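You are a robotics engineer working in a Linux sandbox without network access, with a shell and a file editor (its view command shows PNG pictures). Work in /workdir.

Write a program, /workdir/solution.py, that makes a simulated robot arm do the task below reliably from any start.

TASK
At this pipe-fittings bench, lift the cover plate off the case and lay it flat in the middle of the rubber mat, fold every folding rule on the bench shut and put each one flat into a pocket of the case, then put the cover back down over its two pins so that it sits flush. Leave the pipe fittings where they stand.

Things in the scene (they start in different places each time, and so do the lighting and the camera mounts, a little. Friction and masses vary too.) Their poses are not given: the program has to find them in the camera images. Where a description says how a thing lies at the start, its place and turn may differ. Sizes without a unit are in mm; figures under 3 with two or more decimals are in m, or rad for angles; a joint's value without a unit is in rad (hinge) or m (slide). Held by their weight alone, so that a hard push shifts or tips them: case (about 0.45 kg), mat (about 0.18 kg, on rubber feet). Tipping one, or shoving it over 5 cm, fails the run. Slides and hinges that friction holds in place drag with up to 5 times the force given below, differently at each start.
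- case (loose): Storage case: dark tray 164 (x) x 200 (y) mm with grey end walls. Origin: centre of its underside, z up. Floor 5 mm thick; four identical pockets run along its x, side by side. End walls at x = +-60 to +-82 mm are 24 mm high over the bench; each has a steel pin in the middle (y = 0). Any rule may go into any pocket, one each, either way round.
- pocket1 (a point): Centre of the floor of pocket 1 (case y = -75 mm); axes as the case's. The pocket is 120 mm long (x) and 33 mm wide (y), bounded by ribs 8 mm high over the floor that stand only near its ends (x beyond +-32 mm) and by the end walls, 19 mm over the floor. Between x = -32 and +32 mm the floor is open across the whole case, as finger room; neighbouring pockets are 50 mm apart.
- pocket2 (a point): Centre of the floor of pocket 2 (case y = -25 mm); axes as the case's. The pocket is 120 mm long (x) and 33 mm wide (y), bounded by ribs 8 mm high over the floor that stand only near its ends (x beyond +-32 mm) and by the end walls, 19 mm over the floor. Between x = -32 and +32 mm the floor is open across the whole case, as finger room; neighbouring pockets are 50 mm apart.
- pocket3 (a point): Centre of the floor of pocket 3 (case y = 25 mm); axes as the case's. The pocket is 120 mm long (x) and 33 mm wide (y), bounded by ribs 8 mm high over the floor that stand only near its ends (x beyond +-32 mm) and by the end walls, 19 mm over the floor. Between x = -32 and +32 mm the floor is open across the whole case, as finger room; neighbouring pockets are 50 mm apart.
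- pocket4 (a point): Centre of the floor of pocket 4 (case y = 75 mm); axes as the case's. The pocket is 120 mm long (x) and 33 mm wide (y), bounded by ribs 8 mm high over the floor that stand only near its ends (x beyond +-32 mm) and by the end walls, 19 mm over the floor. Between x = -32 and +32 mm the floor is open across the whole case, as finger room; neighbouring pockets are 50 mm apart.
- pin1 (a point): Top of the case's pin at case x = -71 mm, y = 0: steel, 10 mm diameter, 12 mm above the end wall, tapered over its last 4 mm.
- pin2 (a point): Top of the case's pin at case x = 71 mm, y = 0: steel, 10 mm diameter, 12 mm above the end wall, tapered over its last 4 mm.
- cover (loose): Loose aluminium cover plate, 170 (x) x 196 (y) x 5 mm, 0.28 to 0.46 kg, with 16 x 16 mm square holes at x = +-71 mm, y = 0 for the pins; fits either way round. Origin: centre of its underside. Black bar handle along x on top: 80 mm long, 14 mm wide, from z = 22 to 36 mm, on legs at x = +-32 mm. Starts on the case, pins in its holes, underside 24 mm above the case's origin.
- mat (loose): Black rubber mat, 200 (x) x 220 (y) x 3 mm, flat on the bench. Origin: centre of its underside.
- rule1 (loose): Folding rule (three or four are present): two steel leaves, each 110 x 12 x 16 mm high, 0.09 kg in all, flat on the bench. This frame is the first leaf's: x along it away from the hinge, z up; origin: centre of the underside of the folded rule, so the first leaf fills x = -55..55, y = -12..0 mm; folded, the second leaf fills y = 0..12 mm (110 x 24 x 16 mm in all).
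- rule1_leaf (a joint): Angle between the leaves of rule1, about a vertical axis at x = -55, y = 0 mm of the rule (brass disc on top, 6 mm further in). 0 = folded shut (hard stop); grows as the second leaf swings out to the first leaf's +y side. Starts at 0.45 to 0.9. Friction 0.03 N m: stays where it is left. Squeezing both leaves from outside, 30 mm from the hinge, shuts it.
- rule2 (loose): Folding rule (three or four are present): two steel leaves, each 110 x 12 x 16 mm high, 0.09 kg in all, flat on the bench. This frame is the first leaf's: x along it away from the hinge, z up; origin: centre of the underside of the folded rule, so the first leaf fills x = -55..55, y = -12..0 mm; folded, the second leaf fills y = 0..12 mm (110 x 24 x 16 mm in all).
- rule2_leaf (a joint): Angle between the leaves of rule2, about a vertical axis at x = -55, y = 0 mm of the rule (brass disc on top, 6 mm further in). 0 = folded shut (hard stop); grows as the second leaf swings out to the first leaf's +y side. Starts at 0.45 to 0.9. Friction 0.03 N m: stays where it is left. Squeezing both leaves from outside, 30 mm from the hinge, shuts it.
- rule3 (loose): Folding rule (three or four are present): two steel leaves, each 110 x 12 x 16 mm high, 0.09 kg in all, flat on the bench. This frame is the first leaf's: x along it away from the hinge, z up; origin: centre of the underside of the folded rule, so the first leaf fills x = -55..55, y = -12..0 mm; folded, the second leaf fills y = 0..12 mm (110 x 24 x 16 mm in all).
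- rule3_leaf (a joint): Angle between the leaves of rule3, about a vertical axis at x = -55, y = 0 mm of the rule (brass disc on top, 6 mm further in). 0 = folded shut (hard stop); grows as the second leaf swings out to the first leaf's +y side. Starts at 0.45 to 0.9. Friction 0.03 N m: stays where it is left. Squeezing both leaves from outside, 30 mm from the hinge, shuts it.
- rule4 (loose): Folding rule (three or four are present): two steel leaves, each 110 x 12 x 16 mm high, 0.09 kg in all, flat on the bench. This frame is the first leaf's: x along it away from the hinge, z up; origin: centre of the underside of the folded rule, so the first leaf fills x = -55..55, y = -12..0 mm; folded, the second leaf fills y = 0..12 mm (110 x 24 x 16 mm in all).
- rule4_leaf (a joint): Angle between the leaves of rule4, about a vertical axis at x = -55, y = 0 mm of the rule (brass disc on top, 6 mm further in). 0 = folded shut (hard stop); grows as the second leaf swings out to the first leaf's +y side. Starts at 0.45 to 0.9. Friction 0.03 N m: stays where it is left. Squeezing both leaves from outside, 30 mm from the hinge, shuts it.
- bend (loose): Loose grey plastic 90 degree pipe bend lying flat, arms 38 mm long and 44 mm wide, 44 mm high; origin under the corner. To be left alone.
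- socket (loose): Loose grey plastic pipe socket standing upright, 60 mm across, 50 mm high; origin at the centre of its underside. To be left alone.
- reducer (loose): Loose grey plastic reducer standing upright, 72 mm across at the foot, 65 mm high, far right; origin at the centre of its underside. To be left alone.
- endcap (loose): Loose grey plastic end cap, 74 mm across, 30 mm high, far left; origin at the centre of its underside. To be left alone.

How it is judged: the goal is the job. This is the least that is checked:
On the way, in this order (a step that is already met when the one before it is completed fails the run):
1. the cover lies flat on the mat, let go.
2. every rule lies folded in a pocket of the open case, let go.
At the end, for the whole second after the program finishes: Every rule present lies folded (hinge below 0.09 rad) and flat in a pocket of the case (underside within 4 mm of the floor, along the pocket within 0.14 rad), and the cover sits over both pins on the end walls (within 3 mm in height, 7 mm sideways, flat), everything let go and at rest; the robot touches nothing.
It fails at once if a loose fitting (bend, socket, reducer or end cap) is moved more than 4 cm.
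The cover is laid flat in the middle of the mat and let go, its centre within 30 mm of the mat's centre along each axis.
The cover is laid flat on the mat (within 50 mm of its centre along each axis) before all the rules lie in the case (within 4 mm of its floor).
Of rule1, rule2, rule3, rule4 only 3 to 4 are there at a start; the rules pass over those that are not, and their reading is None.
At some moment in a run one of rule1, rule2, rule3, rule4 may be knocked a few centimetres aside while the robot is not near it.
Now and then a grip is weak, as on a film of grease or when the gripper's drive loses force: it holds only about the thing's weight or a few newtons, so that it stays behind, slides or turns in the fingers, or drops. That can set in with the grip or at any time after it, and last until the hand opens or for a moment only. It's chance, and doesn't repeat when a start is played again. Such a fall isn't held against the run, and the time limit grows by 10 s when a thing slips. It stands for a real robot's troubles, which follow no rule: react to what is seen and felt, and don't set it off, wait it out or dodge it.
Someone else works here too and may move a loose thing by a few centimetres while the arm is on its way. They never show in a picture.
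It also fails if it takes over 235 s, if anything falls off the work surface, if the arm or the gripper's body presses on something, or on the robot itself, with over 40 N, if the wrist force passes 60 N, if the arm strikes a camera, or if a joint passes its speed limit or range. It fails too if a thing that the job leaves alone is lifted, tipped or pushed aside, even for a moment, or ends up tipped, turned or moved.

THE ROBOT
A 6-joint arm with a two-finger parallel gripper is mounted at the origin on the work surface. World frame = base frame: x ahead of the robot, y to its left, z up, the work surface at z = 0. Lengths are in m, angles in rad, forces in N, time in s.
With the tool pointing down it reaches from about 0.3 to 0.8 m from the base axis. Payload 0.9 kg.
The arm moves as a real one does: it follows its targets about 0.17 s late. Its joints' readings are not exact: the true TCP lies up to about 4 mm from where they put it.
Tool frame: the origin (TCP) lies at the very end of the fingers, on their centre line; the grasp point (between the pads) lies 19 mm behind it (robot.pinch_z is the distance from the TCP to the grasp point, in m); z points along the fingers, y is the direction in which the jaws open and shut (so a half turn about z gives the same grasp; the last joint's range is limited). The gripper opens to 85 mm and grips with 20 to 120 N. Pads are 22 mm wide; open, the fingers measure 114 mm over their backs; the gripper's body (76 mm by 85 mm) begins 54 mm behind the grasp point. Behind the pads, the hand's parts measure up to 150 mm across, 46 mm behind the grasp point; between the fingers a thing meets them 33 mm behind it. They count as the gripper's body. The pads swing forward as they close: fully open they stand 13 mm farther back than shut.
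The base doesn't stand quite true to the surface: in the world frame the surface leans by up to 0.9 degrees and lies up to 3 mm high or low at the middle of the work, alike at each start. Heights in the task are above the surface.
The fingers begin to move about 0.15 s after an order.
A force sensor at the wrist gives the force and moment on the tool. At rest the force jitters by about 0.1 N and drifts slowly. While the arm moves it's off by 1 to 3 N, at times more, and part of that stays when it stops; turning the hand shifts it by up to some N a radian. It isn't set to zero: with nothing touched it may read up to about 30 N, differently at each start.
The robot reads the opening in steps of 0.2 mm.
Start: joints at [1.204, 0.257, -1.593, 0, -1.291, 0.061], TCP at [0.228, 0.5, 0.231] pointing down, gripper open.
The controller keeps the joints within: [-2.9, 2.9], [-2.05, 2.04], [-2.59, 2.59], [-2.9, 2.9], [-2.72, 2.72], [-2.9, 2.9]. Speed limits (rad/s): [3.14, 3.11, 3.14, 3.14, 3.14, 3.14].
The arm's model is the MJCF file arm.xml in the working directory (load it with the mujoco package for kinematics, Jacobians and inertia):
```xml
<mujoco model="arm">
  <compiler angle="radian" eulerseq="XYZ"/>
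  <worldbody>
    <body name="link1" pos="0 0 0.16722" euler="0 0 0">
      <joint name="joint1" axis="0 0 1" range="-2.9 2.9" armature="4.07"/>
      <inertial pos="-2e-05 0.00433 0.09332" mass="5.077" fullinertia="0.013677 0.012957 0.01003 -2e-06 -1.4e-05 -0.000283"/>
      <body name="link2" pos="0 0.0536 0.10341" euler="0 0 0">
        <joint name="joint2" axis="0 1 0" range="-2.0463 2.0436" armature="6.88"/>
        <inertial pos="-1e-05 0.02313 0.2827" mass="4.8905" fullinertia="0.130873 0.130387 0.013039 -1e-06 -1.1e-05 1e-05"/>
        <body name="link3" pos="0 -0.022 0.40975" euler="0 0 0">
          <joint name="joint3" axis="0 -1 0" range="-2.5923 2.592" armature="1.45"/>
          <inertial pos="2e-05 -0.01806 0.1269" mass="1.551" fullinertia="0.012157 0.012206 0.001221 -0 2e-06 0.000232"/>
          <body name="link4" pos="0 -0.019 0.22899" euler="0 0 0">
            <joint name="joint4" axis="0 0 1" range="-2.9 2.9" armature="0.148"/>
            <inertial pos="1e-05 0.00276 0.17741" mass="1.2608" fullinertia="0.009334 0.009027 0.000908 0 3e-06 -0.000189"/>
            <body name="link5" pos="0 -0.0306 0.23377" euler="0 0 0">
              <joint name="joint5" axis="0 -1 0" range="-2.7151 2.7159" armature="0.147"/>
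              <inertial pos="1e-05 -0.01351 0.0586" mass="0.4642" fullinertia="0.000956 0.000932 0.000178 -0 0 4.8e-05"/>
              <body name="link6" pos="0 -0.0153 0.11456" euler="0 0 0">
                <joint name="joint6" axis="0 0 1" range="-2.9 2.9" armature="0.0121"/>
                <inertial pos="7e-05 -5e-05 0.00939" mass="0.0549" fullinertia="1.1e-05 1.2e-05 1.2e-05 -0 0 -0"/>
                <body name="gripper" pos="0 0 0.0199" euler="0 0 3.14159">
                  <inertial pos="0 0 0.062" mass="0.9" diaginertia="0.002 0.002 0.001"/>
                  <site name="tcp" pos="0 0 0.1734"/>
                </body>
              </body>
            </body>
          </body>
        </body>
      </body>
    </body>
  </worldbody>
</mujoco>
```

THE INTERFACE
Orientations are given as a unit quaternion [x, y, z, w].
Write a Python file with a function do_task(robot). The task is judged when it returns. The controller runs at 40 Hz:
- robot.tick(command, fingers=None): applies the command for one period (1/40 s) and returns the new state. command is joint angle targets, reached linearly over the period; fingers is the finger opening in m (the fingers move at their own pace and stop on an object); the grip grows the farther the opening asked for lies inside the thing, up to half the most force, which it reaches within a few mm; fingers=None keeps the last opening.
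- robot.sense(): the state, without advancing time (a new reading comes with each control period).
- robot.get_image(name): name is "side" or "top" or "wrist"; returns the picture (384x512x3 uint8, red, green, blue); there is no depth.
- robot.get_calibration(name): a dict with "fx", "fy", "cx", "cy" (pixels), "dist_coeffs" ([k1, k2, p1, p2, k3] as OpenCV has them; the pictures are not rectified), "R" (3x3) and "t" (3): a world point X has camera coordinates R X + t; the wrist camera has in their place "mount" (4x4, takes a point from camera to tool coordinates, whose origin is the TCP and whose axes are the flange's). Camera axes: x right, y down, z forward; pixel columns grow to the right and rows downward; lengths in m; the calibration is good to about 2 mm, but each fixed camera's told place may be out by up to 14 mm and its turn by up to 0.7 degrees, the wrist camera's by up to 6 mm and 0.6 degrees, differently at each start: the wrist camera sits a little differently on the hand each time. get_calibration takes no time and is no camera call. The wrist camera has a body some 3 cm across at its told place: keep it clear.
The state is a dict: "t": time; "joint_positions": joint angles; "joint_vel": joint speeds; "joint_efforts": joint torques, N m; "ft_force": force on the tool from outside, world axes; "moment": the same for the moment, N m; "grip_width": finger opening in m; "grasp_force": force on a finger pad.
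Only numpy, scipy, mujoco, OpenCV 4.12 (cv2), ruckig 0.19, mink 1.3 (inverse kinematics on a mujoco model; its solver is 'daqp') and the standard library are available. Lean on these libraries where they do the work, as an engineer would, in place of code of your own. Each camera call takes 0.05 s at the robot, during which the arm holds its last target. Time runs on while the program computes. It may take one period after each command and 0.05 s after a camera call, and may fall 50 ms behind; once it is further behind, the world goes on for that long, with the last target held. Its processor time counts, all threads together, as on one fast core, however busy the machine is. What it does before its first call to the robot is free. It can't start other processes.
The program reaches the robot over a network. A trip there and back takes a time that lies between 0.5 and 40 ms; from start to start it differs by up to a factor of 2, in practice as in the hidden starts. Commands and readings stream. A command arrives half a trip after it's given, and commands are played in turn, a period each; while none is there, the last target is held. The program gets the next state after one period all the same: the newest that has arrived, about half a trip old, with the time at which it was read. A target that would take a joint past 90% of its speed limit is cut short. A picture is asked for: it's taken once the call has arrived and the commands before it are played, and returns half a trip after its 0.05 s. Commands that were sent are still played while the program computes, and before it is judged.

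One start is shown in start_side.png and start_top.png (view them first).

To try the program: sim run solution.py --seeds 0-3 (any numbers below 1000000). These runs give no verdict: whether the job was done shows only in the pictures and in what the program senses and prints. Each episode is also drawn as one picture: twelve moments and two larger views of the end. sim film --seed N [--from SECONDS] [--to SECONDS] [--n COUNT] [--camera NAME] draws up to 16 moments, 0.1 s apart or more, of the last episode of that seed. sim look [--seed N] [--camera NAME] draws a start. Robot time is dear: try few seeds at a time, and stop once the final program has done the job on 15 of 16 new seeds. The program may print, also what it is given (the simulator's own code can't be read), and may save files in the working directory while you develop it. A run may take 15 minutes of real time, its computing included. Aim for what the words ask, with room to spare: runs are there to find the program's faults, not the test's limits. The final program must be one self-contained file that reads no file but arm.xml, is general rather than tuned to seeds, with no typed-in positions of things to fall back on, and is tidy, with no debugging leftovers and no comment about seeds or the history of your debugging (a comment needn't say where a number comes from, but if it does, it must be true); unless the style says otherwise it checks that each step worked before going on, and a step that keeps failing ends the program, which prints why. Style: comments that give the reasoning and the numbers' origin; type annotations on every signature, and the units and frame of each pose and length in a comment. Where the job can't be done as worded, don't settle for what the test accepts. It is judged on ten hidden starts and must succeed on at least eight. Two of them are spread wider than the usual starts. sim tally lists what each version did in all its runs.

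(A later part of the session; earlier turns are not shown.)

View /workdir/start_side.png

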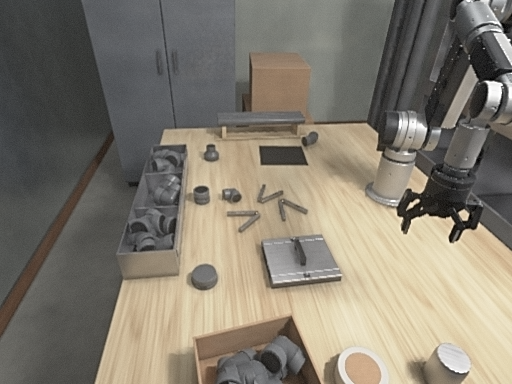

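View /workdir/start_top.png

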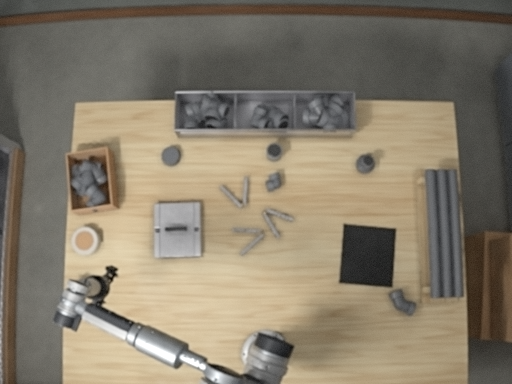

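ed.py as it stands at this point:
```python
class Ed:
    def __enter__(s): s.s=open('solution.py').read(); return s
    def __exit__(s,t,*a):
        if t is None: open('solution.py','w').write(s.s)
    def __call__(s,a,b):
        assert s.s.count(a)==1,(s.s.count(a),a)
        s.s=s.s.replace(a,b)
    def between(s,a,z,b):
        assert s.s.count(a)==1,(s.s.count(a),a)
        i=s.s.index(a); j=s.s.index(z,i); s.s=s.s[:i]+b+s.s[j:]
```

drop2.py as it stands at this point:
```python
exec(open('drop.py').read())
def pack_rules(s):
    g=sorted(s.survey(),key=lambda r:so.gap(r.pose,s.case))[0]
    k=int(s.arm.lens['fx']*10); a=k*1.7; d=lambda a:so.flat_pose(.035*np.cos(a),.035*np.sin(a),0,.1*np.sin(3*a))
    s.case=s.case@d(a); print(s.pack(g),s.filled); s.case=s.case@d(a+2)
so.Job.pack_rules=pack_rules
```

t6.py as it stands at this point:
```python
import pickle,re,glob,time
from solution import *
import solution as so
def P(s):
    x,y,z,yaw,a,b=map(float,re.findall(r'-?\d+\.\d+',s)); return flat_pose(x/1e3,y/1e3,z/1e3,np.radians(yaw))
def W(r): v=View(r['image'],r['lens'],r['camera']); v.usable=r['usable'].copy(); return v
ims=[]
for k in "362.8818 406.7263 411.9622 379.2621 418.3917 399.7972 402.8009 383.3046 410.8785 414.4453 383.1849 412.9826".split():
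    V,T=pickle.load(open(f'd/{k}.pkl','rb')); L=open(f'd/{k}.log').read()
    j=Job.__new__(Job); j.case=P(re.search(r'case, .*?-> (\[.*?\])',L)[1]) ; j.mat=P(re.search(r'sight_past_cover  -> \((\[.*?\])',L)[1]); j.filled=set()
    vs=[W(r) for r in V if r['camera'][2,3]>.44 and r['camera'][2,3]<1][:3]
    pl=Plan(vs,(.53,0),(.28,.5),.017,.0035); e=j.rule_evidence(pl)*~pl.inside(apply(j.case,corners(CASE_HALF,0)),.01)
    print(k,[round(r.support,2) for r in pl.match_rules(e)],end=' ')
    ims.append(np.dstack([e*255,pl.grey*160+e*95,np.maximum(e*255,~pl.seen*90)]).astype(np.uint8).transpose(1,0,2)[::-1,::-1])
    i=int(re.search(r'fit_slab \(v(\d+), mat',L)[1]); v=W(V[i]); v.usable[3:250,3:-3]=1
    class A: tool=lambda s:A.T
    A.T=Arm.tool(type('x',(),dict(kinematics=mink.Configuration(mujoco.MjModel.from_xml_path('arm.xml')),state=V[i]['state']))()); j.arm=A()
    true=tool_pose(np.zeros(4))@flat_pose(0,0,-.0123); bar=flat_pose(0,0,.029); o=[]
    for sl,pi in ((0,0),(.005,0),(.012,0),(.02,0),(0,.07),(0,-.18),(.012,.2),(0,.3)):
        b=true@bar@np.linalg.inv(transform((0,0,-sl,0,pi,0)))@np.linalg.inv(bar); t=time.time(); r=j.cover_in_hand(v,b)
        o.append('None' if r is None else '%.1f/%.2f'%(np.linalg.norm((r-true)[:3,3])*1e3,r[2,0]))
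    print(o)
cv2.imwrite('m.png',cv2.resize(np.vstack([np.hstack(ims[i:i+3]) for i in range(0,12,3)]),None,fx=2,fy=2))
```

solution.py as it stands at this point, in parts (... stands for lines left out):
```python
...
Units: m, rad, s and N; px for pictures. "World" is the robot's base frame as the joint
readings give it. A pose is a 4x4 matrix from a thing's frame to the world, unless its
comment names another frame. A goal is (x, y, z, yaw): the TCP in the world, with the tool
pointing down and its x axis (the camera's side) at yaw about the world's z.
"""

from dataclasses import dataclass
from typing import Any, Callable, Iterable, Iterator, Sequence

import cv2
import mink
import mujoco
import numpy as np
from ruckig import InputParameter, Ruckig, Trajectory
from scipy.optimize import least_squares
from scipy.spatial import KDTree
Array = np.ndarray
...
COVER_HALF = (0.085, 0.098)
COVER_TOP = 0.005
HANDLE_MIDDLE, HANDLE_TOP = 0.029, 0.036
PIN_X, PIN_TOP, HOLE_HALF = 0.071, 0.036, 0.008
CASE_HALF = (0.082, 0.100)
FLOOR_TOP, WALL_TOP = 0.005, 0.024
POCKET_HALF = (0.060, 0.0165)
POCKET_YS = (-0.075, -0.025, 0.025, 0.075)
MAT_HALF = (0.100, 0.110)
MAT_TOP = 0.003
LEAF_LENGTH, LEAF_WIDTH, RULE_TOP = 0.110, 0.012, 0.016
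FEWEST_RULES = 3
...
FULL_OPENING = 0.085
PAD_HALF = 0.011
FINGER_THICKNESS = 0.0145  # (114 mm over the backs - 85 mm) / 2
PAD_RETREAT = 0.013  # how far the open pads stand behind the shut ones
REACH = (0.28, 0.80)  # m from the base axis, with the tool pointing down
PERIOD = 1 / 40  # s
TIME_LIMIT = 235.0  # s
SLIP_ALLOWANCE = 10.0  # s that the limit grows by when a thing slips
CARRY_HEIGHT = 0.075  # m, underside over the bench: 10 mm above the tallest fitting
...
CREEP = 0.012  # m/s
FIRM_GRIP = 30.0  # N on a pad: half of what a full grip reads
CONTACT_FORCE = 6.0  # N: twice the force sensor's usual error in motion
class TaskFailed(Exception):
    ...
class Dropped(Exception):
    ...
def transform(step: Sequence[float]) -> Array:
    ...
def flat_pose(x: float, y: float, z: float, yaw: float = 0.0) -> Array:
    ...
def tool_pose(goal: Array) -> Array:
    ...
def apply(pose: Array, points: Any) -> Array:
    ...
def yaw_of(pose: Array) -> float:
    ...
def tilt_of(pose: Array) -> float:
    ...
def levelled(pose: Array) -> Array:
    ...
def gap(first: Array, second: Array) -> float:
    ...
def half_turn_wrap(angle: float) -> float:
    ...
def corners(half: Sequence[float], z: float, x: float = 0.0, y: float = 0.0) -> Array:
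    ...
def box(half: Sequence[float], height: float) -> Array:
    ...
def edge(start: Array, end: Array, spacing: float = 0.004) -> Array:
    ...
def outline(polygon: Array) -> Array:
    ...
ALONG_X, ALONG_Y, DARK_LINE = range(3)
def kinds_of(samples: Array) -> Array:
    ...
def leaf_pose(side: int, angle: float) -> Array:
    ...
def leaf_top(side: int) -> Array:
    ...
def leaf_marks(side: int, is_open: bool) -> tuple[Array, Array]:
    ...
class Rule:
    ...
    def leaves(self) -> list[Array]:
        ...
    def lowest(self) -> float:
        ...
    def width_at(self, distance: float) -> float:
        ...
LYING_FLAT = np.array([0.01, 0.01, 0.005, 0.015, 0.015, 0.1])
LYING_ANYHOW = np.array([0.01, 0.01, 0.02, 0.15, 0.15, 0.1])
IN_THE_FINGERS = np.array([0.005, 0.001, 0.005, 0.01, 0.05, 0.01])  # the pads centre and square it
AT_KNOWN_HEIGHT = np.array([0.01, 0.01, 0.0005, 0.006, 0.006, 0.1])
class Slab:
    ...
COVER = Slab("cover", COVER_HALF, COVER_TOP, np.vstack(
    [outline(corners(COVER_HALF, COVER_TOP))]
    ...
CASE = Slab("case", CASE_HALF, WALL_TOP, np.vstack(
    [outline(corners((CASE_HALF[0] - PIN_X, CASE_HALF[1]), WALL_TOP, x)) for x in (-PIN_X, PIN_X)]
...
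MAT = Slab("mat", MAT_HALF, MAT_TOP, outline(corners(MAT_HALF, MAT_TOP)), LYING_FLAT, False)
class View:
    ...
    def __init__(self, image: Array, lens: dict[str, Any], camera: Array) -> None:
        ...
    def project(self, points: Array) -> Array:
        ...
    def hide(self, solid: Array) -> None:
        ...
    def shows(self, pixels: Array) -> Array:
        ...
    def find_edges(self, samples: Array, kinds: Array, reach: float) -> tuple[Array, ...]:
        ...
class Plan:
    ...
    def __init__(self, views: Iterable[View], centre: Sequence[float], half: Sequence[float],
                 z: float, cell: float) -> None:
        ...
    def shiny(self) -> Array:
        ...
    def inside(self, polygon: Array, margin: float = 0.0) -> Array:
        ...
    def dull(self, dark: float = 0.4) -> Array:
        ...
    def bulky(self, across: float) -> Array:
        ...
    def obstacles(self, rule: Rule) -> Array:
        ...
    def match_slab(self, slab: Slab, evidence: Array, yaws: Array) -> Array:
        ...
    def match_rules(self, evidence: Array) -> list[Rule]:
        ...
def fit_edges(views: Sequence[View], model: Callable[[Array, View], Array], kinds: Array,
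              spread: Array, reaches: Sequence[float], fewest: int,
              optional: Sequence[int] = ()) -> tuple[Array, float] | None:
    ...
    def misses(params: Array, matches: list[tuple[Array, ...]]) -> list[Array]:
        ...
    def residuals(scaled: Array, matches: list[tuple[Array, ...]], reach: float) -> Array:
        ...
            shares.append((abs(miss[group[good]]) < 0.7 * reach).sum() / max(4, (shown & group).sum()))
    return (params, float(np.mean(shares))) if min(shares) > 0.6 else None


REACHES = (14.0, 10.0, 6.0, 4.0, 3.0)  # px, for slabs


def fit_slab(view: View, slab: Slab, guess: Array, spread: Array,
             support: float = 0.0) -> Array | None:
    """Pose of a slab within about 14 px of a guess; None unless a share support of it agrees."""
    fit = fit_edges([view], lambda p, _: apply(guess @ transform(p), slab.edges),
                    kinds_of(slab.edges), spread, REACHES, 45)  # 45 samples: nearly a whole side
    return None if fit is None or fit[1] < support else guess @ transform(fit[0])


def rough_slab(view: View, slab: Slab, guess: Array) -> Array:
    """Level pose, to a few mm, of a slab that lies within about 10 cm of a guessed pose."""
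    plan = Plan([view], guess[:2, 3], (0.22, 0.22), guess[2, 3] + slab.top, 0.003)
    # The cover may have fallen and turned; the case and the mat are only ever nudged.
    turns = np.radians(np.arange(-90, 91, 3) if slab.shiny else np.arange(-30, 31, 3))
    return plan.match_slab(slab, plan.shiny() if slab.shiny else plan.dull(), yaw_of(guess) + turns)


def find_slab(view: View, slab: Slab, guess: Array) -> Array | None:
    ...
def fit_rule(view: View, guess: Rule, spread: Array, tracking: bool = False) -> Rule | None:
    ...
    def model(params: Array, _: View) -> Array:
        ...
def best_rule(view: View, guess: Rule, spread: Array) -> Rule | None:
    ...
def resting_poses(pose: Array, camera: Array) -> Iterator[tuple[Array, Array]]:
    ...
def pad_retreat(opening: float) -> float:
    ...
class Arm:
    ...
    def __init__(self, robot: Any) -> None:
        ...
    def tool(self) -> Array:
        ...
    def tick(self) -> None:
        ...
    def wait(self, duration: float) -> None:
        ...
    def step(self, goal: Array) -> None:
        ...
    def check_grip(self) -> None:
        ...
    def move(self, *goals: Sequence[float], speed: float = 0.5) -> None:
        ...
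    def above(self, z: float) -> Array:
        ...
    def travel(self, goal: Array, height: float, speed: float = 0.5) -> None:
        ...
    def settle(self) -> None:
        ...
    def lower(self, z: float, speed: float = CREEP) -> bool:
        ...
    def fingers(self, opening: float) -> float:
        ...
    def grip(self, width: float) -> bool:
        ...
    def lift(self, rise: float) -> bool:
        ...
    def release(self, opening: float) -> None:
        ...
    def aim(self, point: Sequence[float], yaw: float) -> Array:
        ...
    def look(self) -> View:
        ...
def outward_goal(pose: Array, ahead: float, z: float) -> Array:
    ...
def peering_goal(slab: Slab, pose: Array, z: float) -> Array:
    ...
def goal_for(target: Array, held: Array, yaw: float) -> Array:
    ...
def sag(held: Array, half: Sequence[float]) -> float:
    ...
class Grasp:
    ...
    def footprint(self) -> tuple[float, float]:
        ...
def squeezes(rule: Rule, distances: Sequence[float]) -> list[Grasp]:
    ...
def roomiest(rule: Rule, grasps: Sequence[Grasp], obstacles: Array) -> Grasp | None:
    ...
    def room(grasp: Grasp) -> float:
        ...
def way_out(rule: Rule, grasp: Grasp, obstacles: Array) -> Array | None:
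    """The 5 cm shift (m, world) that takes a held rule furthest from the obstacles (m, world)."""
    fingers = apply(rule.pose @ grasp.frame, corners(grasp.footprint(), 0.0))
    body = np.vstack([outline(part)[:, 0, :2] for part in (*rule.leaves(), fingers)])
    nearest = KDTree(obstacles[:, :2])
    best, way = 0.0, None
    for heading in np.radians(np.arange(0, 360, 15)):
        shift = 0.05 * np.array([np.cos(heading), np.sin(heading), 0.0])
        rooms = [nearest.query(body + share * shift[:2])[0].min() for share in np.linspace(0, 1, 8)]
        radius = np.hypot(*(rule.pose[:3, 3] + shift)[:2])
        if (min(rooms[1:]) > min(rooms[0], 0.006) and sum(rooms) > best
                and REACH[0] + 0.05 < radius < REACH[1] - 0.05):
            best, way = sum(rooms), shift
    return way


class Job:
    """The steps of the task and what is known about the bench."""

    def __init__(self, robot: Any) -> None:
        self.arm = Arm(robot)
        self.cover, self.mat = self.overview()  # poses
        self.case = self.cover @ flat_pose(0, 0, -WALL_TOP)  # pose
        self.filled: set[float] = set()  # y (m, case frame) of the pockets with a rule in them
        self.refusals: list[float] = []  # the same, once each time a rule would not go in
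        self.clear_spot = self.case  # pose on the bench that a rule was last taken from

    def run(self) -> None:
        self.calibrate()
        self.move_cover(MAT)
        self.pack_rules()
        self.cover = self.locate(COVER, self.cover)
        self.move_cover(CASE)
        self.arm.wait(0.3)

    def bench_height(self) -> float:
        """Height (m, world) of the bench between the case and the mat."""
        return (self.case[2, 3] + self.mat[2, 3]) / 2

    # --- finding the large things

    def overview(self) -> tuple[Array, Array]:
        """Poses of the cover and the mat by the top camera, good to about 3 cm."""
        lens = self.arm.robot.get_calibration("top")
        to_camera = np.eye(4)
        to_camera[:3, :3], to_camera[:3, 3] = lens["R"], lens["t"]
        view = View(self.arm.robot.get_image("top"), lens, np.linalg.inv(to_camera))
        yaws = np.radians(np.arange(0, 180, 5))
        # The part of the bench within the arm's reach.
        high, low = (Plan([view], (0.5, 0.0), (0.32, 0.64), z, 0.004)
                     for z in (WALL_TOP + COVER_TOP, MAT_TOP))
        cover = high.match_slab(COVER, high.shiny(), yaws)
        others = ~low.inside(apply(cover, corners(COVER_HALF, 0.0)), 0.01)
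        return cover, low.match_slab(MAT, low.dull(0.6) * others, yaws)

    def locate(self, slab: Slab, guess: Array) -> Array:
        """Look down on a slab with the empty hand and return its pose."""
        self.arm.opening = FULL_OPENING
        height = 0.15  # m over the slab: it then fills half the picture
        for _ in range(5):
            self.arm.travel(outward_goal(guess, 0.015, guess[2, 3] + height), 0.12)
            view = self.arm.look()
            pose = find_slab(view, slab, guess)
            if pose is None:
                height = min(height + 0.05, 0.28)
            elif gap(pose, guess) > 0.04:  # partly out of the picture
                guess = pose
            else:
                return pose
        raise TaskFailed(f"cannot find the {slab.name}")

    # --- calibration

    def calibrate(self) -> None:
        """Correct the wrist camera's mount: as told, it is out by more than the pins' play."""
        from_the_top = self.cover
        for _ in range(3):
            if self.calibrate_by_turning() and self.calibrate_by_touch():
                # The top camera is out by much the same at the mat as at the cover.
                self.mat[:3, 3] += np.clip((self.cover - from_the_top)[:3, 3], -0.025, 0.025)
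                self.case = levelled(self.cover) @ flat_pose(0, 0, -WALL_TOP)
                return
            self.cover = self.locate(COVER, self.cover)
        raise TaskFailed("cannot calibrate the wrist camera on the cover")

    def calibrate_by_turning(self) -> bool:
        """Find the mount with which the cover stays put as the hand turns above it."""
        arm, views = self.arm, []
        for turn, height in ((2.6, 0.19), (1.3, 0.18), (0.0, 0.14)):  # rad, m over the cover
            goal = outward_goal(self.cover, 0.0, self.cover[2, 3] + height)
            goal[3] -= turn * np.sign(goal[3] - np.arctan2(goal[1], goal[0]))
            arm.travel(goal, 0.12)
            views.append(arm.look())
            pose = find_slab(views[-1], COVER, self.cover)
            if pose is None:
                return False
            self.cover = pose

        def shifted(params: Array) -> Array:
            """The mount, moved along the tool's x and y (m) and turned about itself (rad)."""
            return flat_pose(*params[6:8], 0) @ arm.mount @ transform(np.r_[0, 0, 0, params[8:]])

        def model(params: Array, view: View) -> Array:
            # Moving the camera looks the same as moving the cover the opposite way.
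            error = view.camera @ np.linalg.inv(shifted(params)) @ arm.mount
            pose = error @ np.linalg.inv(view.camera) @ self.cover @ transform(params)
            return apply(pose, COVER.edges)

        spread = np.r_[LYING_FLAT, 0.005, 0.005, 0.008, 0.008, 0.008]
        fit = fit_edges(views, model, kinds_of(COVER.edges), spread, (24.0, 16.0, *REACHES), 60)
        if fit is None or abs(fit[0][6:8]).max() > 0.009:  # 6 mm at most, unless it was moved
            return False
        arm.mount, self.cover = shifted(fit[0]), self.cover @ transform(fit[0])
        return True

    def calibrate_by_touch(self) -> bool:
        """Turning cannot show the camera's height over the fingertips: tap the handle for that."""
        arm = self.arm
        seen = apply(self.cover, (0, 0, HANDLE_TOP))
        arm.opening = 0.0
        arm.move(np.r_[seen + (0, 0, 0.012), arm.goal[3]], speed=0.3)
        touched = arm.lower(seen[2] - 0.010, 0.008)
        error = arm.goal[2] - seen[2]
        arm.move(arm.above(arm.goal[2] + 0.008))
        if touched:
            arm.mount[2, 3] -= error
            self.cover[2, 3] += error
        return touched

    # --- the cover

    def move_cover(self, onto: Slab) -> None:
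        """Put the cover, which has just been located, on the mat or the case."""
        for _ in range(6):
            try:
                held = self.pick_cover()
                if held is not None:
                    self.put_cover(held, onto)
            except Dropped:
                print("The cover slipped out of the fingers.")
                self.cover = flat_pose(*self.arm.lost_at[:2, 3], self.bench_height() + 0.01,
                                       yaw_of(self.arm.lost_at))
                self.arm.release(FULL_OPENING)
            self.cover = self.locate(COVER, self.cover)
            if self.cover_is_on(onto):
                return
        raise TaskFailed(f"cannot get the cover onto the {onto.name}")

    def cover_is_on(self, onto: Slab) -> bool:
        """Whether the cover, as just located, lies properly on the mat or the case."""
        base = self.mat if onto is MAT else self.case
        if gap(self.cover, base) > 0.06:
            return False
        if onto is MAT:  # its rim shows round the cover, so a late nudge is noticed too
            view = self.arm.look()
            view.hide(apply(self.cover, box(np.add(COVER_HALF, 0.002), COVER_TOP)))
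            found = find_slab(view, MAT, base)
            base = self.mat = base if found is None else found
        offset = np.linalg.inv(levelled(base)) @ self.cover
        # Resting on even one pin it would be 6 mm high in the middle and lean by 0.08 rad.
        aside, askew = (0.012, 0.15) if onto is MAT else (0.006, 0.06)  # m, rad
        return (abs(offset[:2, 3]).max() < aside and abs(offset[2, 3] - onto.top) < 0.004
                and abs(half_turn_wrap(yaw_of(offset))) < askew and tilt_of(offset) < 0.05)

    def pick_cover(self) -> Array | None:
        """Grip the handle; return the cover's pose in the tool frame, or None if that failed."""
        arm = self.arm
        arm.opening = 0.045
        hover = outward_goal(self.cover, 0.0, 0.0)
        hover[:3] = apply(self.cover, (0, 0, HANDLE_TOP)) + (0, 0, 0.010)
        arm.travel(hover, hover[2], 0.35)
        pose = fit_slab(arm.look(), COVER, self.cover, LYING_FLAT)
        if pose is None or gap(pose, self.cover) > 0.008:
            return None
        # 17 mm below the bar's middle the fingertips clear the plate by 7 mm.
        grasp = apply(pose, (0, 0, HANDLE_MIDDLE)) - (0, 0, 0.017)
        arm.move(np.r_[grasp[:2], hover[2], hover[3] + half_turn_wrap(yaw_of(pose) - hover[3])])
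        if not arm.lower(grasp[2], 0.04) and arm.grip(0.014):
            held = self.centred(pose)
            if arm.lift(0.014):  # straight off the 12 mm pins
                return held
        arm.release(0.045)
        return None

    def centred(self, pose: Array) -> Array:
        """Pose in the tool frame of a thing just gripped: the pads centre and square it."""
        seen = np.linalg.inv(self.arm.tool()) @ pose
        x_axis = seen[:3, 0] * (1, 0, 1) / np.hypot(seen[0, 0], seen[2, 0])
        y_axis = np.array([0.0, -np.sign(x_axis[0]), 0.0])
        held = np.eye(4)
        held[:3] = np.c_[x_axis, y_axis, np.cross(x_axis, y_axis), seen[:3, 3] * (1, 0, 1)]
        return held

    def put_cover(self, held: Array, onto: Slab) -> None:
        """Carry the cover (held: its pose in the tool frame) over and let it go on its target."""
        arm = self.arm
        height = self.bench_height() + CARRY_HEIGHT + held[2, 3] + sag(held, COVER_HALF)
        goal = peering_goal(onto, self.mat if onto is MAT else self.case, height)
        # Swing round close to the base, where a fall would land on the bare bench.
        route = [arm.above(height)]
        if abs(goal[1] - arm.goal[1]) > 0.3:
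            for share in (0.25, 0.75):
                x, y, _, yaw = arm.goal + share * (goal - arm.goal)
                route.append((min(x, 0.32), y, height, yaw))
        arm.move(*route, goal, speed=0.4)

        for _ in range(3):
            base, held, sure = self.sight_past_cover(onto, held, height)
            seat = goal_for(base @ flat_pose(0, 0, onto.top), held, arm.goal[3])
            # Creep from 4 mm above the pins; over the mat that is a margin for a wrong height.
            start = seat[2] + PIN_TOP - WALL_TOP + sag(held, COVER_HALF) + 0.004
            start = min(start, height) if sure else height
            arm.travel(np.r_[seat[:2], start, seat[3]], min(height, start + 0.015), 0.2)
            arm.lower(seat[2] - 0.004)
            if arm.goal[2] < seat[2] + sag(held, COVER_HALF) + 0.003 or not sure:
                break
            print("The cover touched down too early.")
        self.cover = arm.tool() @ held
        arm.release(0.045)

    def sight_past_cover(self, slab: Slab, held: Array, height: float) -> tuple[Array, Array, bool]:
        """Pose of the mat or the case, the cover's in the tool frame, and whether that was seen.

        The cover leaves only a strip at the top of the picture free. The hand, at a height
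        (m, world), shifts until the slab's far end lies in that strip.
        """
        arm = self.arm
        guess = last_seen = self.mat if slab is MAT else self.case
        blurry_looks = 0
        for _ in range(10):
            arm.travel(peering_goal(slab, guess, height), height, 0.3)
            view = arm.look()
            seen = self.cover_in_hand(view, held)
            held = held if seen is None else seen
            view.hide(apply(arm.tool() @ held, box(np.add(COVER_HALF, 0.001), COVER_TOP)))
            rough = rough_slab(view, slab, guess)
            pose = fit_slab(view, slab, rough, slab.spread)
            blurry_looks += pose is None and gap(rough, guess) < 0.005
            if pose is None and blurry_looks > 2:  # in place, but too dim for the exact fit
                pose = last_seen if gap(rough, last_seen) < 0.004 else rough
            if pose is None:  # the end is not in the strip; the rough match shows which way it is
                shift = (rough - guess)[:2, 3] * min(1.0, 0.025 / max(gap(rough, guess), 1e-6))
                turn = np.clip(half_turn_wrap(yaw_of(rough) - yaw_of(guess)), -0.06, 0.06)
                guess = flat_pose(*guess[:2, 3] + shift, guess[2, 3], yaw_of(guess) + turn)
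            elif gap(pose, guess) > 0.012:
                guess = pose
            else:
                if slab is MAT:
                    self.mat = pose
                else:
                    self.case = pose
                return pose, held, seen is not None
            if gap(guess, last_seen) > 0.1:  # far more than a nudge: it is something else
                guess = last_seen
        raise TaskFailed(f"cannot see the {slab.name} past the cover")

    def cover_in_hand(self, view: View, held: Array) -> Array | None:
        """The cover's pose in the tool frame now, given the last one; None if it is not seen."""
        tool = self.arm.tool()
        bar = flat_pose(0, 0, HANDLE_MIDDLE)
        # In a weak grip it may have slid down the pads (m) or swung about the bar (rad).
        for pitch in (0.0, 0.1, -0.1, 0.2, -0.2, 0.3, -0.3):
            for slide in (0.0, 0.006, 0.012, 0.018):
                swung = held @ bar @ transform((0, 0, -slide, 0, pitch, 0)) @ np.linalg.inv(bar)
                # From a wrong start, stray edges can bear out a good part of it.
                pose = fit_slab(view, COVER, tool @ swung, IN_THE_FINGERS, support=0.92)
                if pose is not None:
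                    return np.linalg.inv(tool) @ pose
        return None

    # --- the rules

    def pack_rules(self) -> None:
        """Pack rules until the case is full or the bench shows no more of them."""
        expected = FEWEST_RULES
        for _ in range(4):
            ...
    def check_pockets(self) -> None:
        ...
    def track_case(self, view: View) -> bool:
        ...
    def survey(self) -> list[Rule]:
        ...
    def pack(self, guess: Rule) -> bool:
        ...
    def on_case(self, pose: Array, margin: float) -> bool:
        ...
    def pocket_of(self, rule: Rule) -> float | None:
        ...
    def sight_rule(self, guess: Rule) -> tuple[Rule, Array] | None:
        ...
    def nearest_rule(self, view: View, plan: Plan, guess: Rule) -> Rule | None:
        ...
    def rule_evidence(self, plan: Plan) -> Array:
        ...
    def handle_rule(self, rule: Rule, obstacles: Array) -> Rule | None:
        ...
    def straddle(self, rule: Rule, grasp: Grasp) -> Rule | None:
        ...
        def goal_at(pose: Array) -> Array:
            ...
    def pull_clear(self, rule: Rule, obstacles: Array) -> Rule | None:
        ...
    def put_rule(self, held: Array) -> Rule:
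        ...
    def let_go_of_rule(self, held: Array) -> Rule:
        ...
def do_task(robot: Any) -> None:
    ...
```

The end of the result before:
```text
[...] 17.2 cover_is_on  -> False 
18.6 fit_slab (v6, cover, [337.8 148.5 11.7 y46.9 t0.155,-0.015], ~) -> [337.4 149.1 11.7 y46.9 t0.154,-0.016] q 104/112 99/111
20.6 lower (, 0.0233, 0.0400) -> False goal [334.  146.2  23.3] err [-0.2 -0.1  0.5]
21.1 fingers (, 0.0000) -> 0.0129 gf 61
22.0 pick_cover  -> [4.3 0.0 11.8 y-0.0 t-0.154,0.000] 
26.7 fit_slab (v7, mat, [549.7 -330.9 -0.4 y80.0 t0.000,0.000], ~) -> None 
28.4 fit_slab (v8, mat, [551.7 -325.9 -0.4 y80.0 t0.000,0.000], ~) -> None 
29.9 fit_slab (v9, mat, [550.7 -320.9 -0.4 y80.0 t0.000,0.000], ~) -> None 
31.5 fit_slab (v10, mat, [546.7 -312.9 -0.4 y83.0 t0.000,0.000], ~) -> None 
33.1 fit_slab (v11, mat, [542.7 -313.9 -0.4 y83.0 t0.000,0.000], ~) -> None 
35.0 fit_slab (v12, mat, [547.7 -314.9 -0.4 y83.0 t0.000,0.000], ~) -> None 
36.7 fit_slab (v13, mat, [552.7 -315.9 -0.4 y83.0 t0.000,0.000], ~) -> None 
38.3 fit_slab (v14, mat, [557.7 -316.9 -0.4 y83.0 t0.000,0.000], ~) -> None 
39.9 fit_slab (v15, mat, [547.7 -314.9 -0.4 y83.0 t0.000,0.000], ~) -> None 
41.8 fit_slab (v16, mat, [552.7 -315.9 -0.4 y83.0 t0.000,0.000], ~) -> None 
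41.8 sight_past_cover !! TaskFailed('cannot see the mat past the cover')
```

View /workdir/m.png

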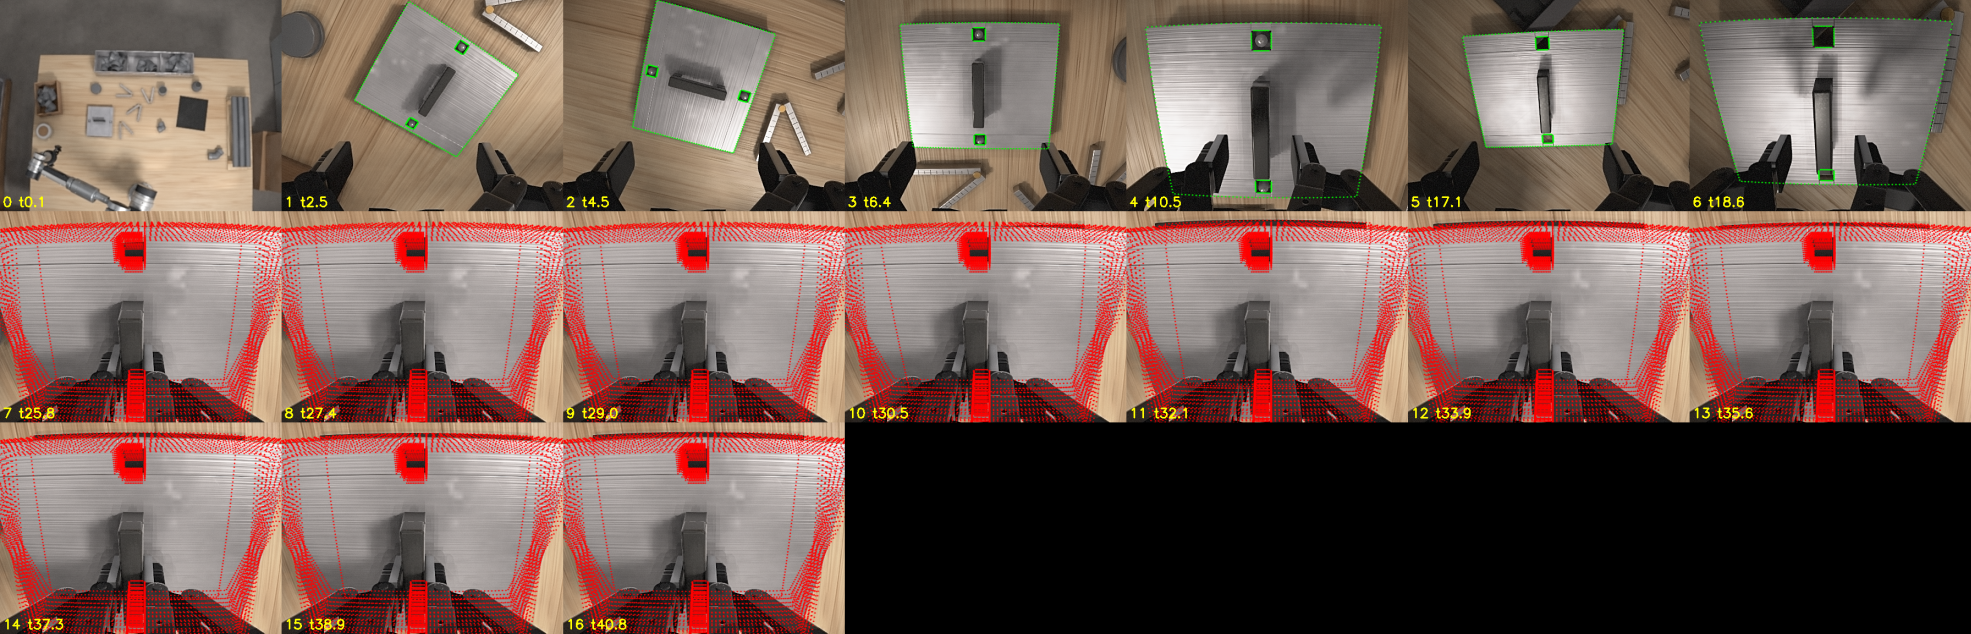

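```bash
cd /workdir && cat > t7.py <<'E'
import pickle
from solution import *
import solution as so
np.set_printoptions(precision=3,suppress=True)
V,T=pickle.load(open('d/375.5757.pkl','rb'))
r=V[11]; v=View(r['image'],r['lens'],r['camera']); v.usable[250:]=r['usable'][250:]
tool=Arm.tool(type('x',(),dict(kinematics=mink.Configuration(mujoco.MjModel.from_xml_path('arm.xml')),state=r['state']))())
base=tool_pose(np.zeros(4))
print(r['state']['grip_width'],r['state']['grasp_force'])
ims=[]
for pitch in (0,.15,-.15):
  for sp in (IN_THE_FINGERS,LYING_ANYHOW):
    g=tool@base@transform((.004,0,-.012,0,pitch,0))
    f=fit_edges([v],lambda p,_:apply(g@transform(p),COVER.edges),kinds_of(COVER.edges),sp,REACHES,45)
    print(pitch,f)
    im=r['image'][...,::-1].copy(); P=v.project(apply(g if f is None else g@transform(f[0]),COVER.edges[:,0]))
    for p in P: cv2.circle(im,(int(p[0]),int(p[1])),1,(0,0,255) if f is None else (0,255,0),-1)
    ims.append(im)
cv2.imwrite('m.png',np.vstack([np.hstack(ims[0::2]),np.hstack(ims[1::2])]))
E
python t7.py
```

View /workdir/m.png

```text
0.012871 59.473596811294556
0 (array([ 0.001,  0.   ,  0.001, -0.015, -0.144, -0.01 ]), 0.8923076923076922)
0 (array([ 0.001,  0.   ,  0.001, -0.015, -0.15 , -0.01 ]), 0.8846153846153846)
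0.15 (array([ 0.001,  0.   ,  0.001, -0.015, -0.273, -0.011]), 0.9015151515151515)
0.15 (array([ 0.001,  0.   ,  0.001, -0.014, -0.297, -0.011]), 0.8923076923076922)
-0.15 (array([ 0.001,  0.   ,  0.001, -0.014, -0.002, -0.009]), 0.8846153846153846)
-0.15 (array([ 0.001,  0.   ,  0.001, -0.015,  0.001, -0.009]), 0.8846153846153846)
```

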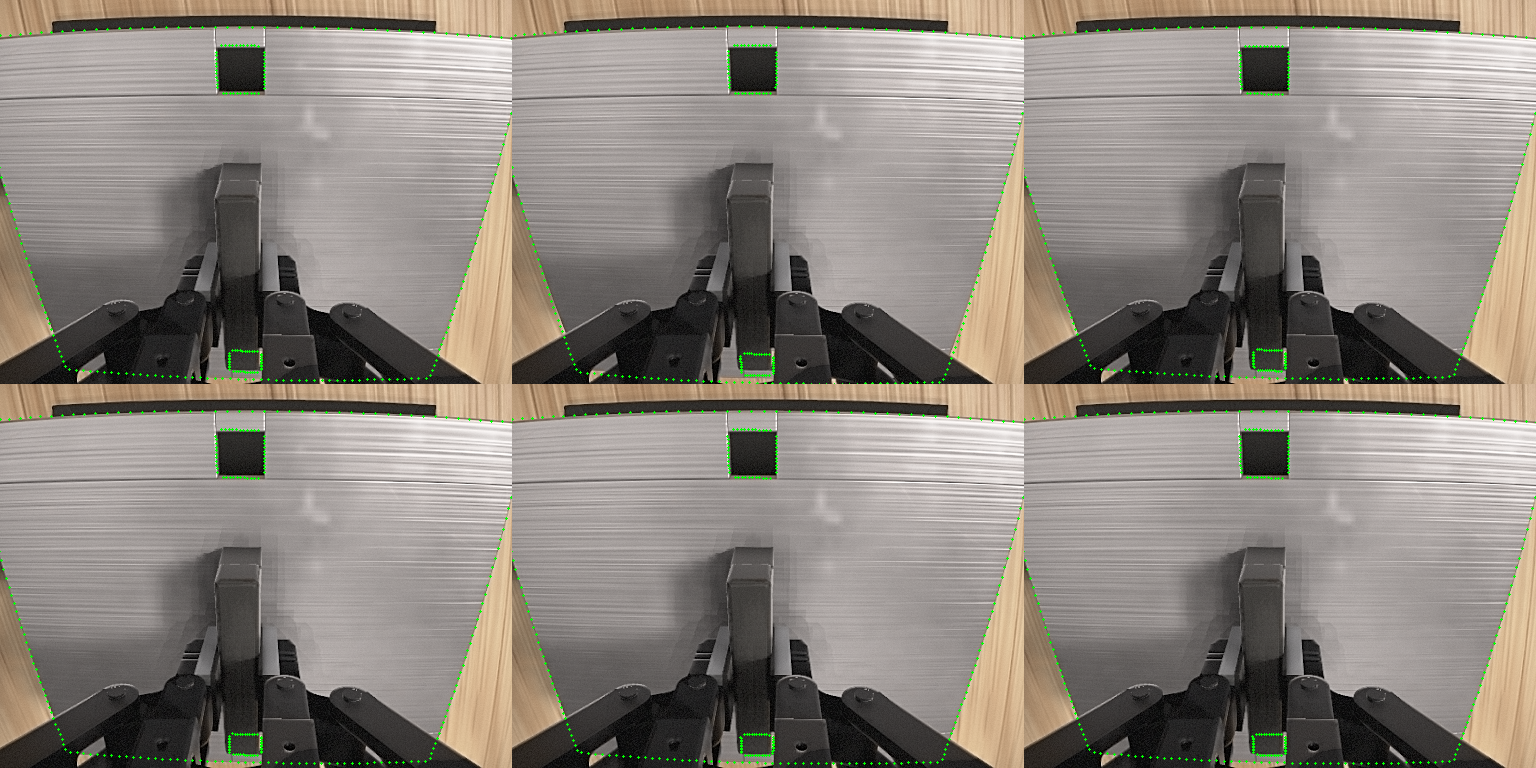

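```bash
cd /workdir && cat > e.py <<'E'
from ed import Ed
with Ed() as rep:
    rep('''        bar = flat_pose(0, 0, HANDLE_MIDDLE)
''','''        bar = flat_pose(0, 0, HANDLE_MIDDLE)
        view.hide(apply(tool @ held, box((0.048, 0.012), HANDLE_TOP)))  # the handle, generously
''')
    rep('''            base, held, sure = self.sight_past_cover(onto, held, height)
''','''            in_sight, held, sure = self.sight_past_cover(onto, held, height)
            # A cover that hangs askew blocks the view. The mat's last known place is clear,
            # so it goes there, to be checked with the empty hand and gripped level.
            if not in_sight and onto is CASE:
                print("The case does not show past the cover, which goes back for a new grip.")
                self.put_cover(held, MAT)
                return
            base = self.mat if onto is MAT else self.case
''')
    rep('''    def sight_past_cover(self, slab: Slab, held: Array, height: float) -> tuple[Array, Array, bool]:
        """Pose of the mat or the case, the cover's in the tool frame, and whether that was seen.

        The cover leaves only a strip at the top of the picture free. The hand, at a height
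        (m, world), shifts until the slab's far end lies in that strip.
        """''','''    def sight_past_cover(self, slab: Slab, held: Array, height: float) -> tuple[bool, Array, bool]:
        """Update the pose of the mat or the case while the cover is in the hand.

        The cover leaves only a strip at the top of the picture free. The hand, at a height
        (m, world), shifts until the slab's far end lies in that strip. Returns whether the
        slab was found, the cover's pose in the tool frame, and whether that pose was seen.
        """''')
    rep("return pose, held, seen is not None","return True, held, seen is not None")
    rep('''        raise TaskFailed(f"cannot see the {slab.name} past the cover")
''','''        return False, held, seen is not None
''')
E
python e.py; python - <<'E'
import re
s=open('/workdir/t6.py').read()
s=s.replace("j.mat=P(re.search(r'sight_past_cover  -> \\((\\[.*?\\])',L)[1])","j.mat=P(re.search(r'sight_past_cover  -> \\((\\[.*?\\])',L)[1])").replace("t=time.time(); r=j.cover_in_hand(v,b)","v.usable[3:250,3:-3]=1; v.usable[250:]=V[i]['usable'][250:]; r=j.cover_in_hand(v,b)")
open('/workdir/t6.py','w').write(s)
E
python t6.py; cat >> t7.py <<'E'
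v.hide(apply(tool@base@transform((.004,0,-.012,0,-.15,0)),box((.048,.012),HANDLE_TOP)))
g=tool@base@transform((.004,0,-.012,0,-.15,0))
print(fit_edges([v],lambda p,_:apply(g@transform(p),COVER.edges),kinds_of(COVER.edges),IN_THE_FINGERS,REACHES,45))
E
python t7.py | tail -1
```

```text
362.8818 [0.97, 0.97, 0.96] ['0.9/0.01', '0.8/0.01', '0.8/0.01', '0.8/0.01', '0.9/0.01', '0.8/0.02', '0.9/0.01', '0.9/0.00']
406.7263 [0.96, 0.96, 0.94] ['0.9/0.00', '0.9/0.01', '0.9/0.01', '0.9/0.01', '0.9/0.00', '1.0/0.01', '0.9/-0.00', '0.9/0.00']
411.9622 [0.97, 0.97, 0.96, 0.94] ['0.7/-0.01', '0.6/-0.01', '0.7/-0.01', '0.6/-0.01', '0.7/-0.01', '0.5/-0.00', '0.8/-0.01', '1.0/-0.02']
379.2621 [0.97, 0.96, 0.85] ['3.9/-0.00', '3.9/-0.00', '3.9/-0.00', '3.9/-0.00', '4.0/-0.01', '3.9/-0.00', '4.1/-0.01', '4.3/-0.01']
418.3917 [0.98, 0.98, 0.97, 0.96] ['0.9/0.00', '0.9/0.01', '0.9/0.01', '0.9/0.01', '0.8/0.00', '1.0/0.01', '0.8/0.00', '0.7/-0.00']
399.7972 [0.95, 0.94, 0.92] ['0.9/-0.00', '1.0/-0.00', '1.1/0.00', '1.1/0.00', '0.9/-0.00', '1.2/0.00', '0.7/-0.01', '0.7/-0.01']
402.8009 [0.98, 0.96, 0.96] ['0.4/-0.00', '0.3/-0.00', '0.4/-0.00', '0.3/-0.00', '0.3/-0.01', '0.7/0.01', '0.3/-0.01', '0.6/-0.02']
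383.3046 [0.98, 0.96, 0.95, 0.95] ['0.6/0.02', '0.6/0.02', '0.6/0.02', '0.6/0.02', '0.4/0.02', '1.2/0.03', '0.3/0.01', '0.2/0.00']
410.8785 [0.97, 0.96, 0.96, 0.95, 0.56] ['1.5/-0.00', '1.5/-0.00', '1.5/-0.00', '1.5/-0.00', '1.5/-0.00', '1.5/0.00', '1.5/-0.01', '1.6/-0.02']
414.4453 [0.98, 0.97, 0.96] ['0.6/0.00', '0.6/0.01', '0.7/0.01', '1.0/0.02', '0.6/0.00', '0.8/0.01', '0.5/0.00', '0.4/-0.01']
383.1849 [0.98, 0.97, 0.95] ['0.3/0.01', '3.3/0.04', '3.4/0.05', '3.1/0.04', '0.2/0.01', '0.4/0.02', '2.8/0.02', '0.3/-0.00']
412.9826 [0.97, 0.96, 0.95] ['3.2/-0.10', '3.2/-0.10', '3.2/-0.10', '3.2/-0.09', '3.2/-0.10', '3.2/-0.09', '4.0/-0.09', '3.3/-0.11']
(array([ 0.001,  0.   ,  0.001, -0.014, -0.002, -0.009]), 0.8846153846153846)
```

```bash
cd /workdir && cat >> t7.py <<'E'
f=fit_edges([v],lambda p,_:apply(g@transform(p),COVER.edges),kinds_of(COVER.edges),IN_THE_FINGERS,REACHES,45)
S=apply(g@transform(f[0]),COVER.edges); found,n,sh,good=v.find_edges(S,kinds_of(COVER.edges),4.8); P=v.project(S[:,0]); m=((P-found)*n).sum(1)
im=cv2.resize(r['image'][...,::-1],None,fx=3,fy=3)
for p,s,gd,mm in zip(P,sh,good,m):
    if s: cv2.circle(im,(int(p[0]*3+1),int(p[1]*3+1)),3,(0,255,0) if gd and abs(mm)<2.1 else (0,0,255) if gd else (255,0,0),-1)
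cv2.imwrite('m.png',im)
E
python t7.py | tail -1
```

View /workdir/m.png

```text
(array([ 0.001,  0.   ,  0.001, -0.014, -0.002, -0.009]), 0.8846153846153846)
```

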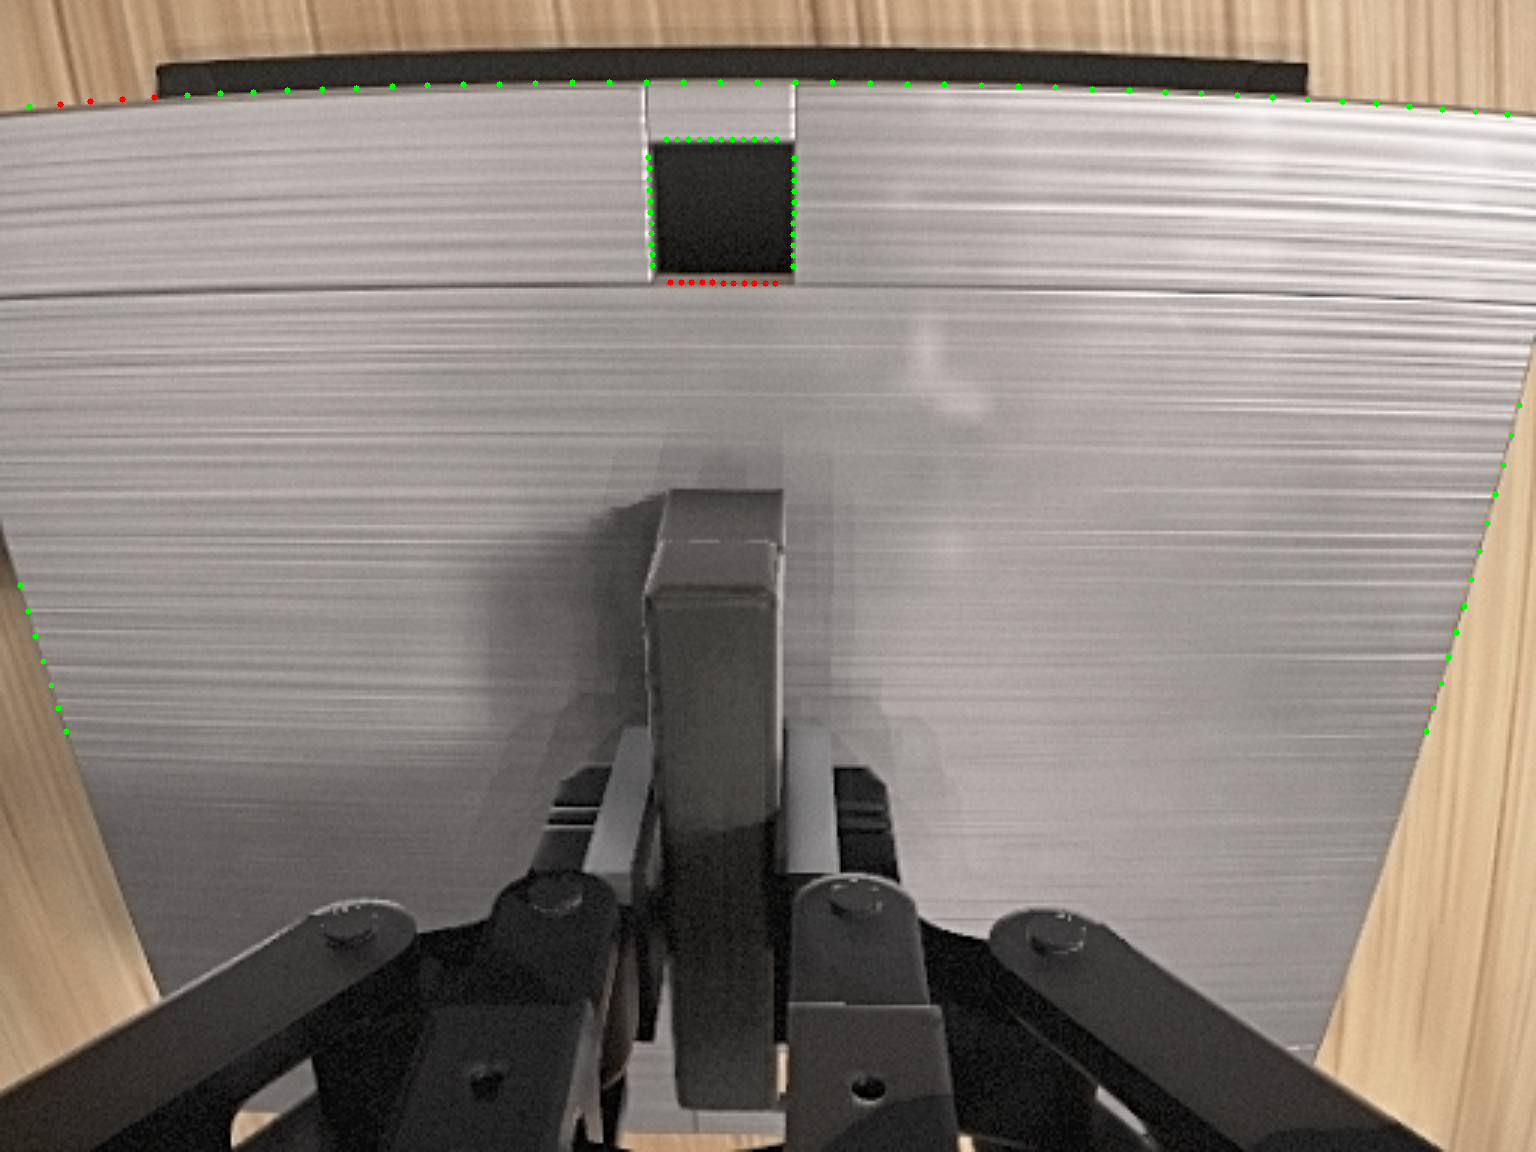

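```bash
cd /workdir && cat > e.py <<'E'
from ed import Ed
with Ed() as rep:
    rep('''        view.hide(apply(tool @ held, box((0.048, 0.012), HANDLE_TOP)))  # the handle, generously
''','')
    rep.between('''        # In a weak grip it may have slid down''','''    # --- the rules''','''        best, pose = 0.85, None  # from a wrong start, stray edges bear out a good part of it
        # In a weak grip it may have swung about the bar (rad) or slid down the pads (m).
        for pitch, slide in product((0.0, 0.1, -0.1, 0.2, -0.2, 0.3, -0.3), (0, 0.006, 0.012, 0.018)):
            swung = held @ bar @ transform((0, 0, -slide, 0, pitch, 0)) @ np.linalg.inv(bar)
            fit = rated_slab(view, COVER, tool @ swung, IN_THE_FINGERS)
            if fit is not None and fit[1] > best:
                pose, best = np.linalg.inv(tool) @ fit[0], fit[1]
            if best > 0.92:
                break
        return pose

''')
    rep.between('def fit_slab(','def rough_slab','''def rated_slab(view: View, slab: Slab, guess: Array, spread: Array) -> tuple[Array, float] | None:
    """Pose of a slab within about 14 px of a guess and the share of it that agrees, or None."""
    fit = fit_edges([view], lambda p, _: apply(guess @ transform(p), slab.edges),
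                    kinds_of(slab.edges), spread, REACHES, 45)  # 45 samples: nearly a whole side
    return None if fit is None else (guess @ transform(fit[0]), fit[1])


def fit_slab(view: View, slab: Slab, guess: Array, spread: Array) -> Array | None:
    """Pose of a slab within about 14 px of a guess, or None."""
    fit = rated_slab(view, slab, guess, spread)
    return None if fit is None else fit[0]


''')
    rep("from typing import","from itertools import product\nfrom typing import")
E
python e.py; python t6.py | cut -c30-; sim run drop2.py --seeds 31
```

```text
'0.9/0.01', '0.8/0.01', '0.8/0.01', '0.8/0.01', '0.9/0.01', '0.8/0.02', '0.9/0.01', '0.9/0.00']
'0.9/0.00', '0.9/0.01', '0.9/0.01', '0.9/0.01', '0.9/0.00', '1.0/0.01', '0.9/-0.00', '0.9/0.00']
.94] ['0.7/-0.01', '0.6/-0.01', '0.7/-0.01', '0.6/-0.01', '0.7/-0.01', '0.5/-0.00', '0.8/-0.01', '1.0/-0.02']
'3.9/-0.00', '3.9/-0.00', '3.9/-0.00', '3.9/-0.00', '4.0/-0.01', '3.9/-0.00', '4.1/-0.01', '4.3/-0.01']
.96] ['0.9/0.00', '0.9/0.01', '0.9/0.01', '0.9/0.01', '0.8/0.00', '1.0/0.01', '0.8/0.00', '0.7/-0.00']
'0.9/-0.00', '1.0/-0.00', '1.1/0.00', '1.1/0.00', '0.9/-0.00', '1.2/0.00', '0.7/-0.01', '0.7/-0.01']
'0.4/-0.00', '0.3/-0.00', '0.4/-0.00', '0.3/-0.00', '0.3/-0.01', '0.7/0.01', '0.3/-0.01', '0.6/-0.02']
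.95] ['0.6/0.02', '0.6/0.02', '0.6/0.02', '0.6/0.02', '0.4/0.02', '1.2/0.03', '0.3/0.01', '0.2/0.00']
.95, 0.56] ['1.5/-0.00', '1.5/-0.00', '1.5/-0.00', '1.5/-0.00', '1.5/-0.00', '1.5/0.00', '1.5/-0.01', '1.6/-0.02']
'0.6/0.00', '0.6/0.01', '0.7/0.01', '1.0/0.02', '0.6/0.00', '0.8/0.01', '0.5/0.00', '0.4/-0.01']
'0.3/0.01', '3.3/0.04', '3.4/0.05', '3.1/0.04', '0.2/0.01', '0.4/0.02', '2.8/0.02', '0.3/-0.00']
'3.2/-0.10', '3.2/-0.10', '3.2/-0.10', '3.2/-0.09', '3.2/-0.10', '3.2/-0.09', '4.0/-0.09', '3.3/-0.11']
seed 31: ran (106.05 s, 12.82 s of it while the program computed)
  peaks (forces smoothed over 0.04 s; joint_speed as a share of its limit): {'wrist_N': 27.48, 'joint_speed': 0.53}; upsets: ['mat was moved 18 mm at 24.3 s', 'rule4 knocked at 30.7 s']
  printed:
    forced drop 1 14.1 [434. 244.  89.]
    The cover slipped out of the fingers.
    True {-0.075}
    Done: 1 rules are packed and the cover is back on.
    key 375.5757
seed 31 drawn, picture: /workdir/pics/film_39_31.png
1 run
```

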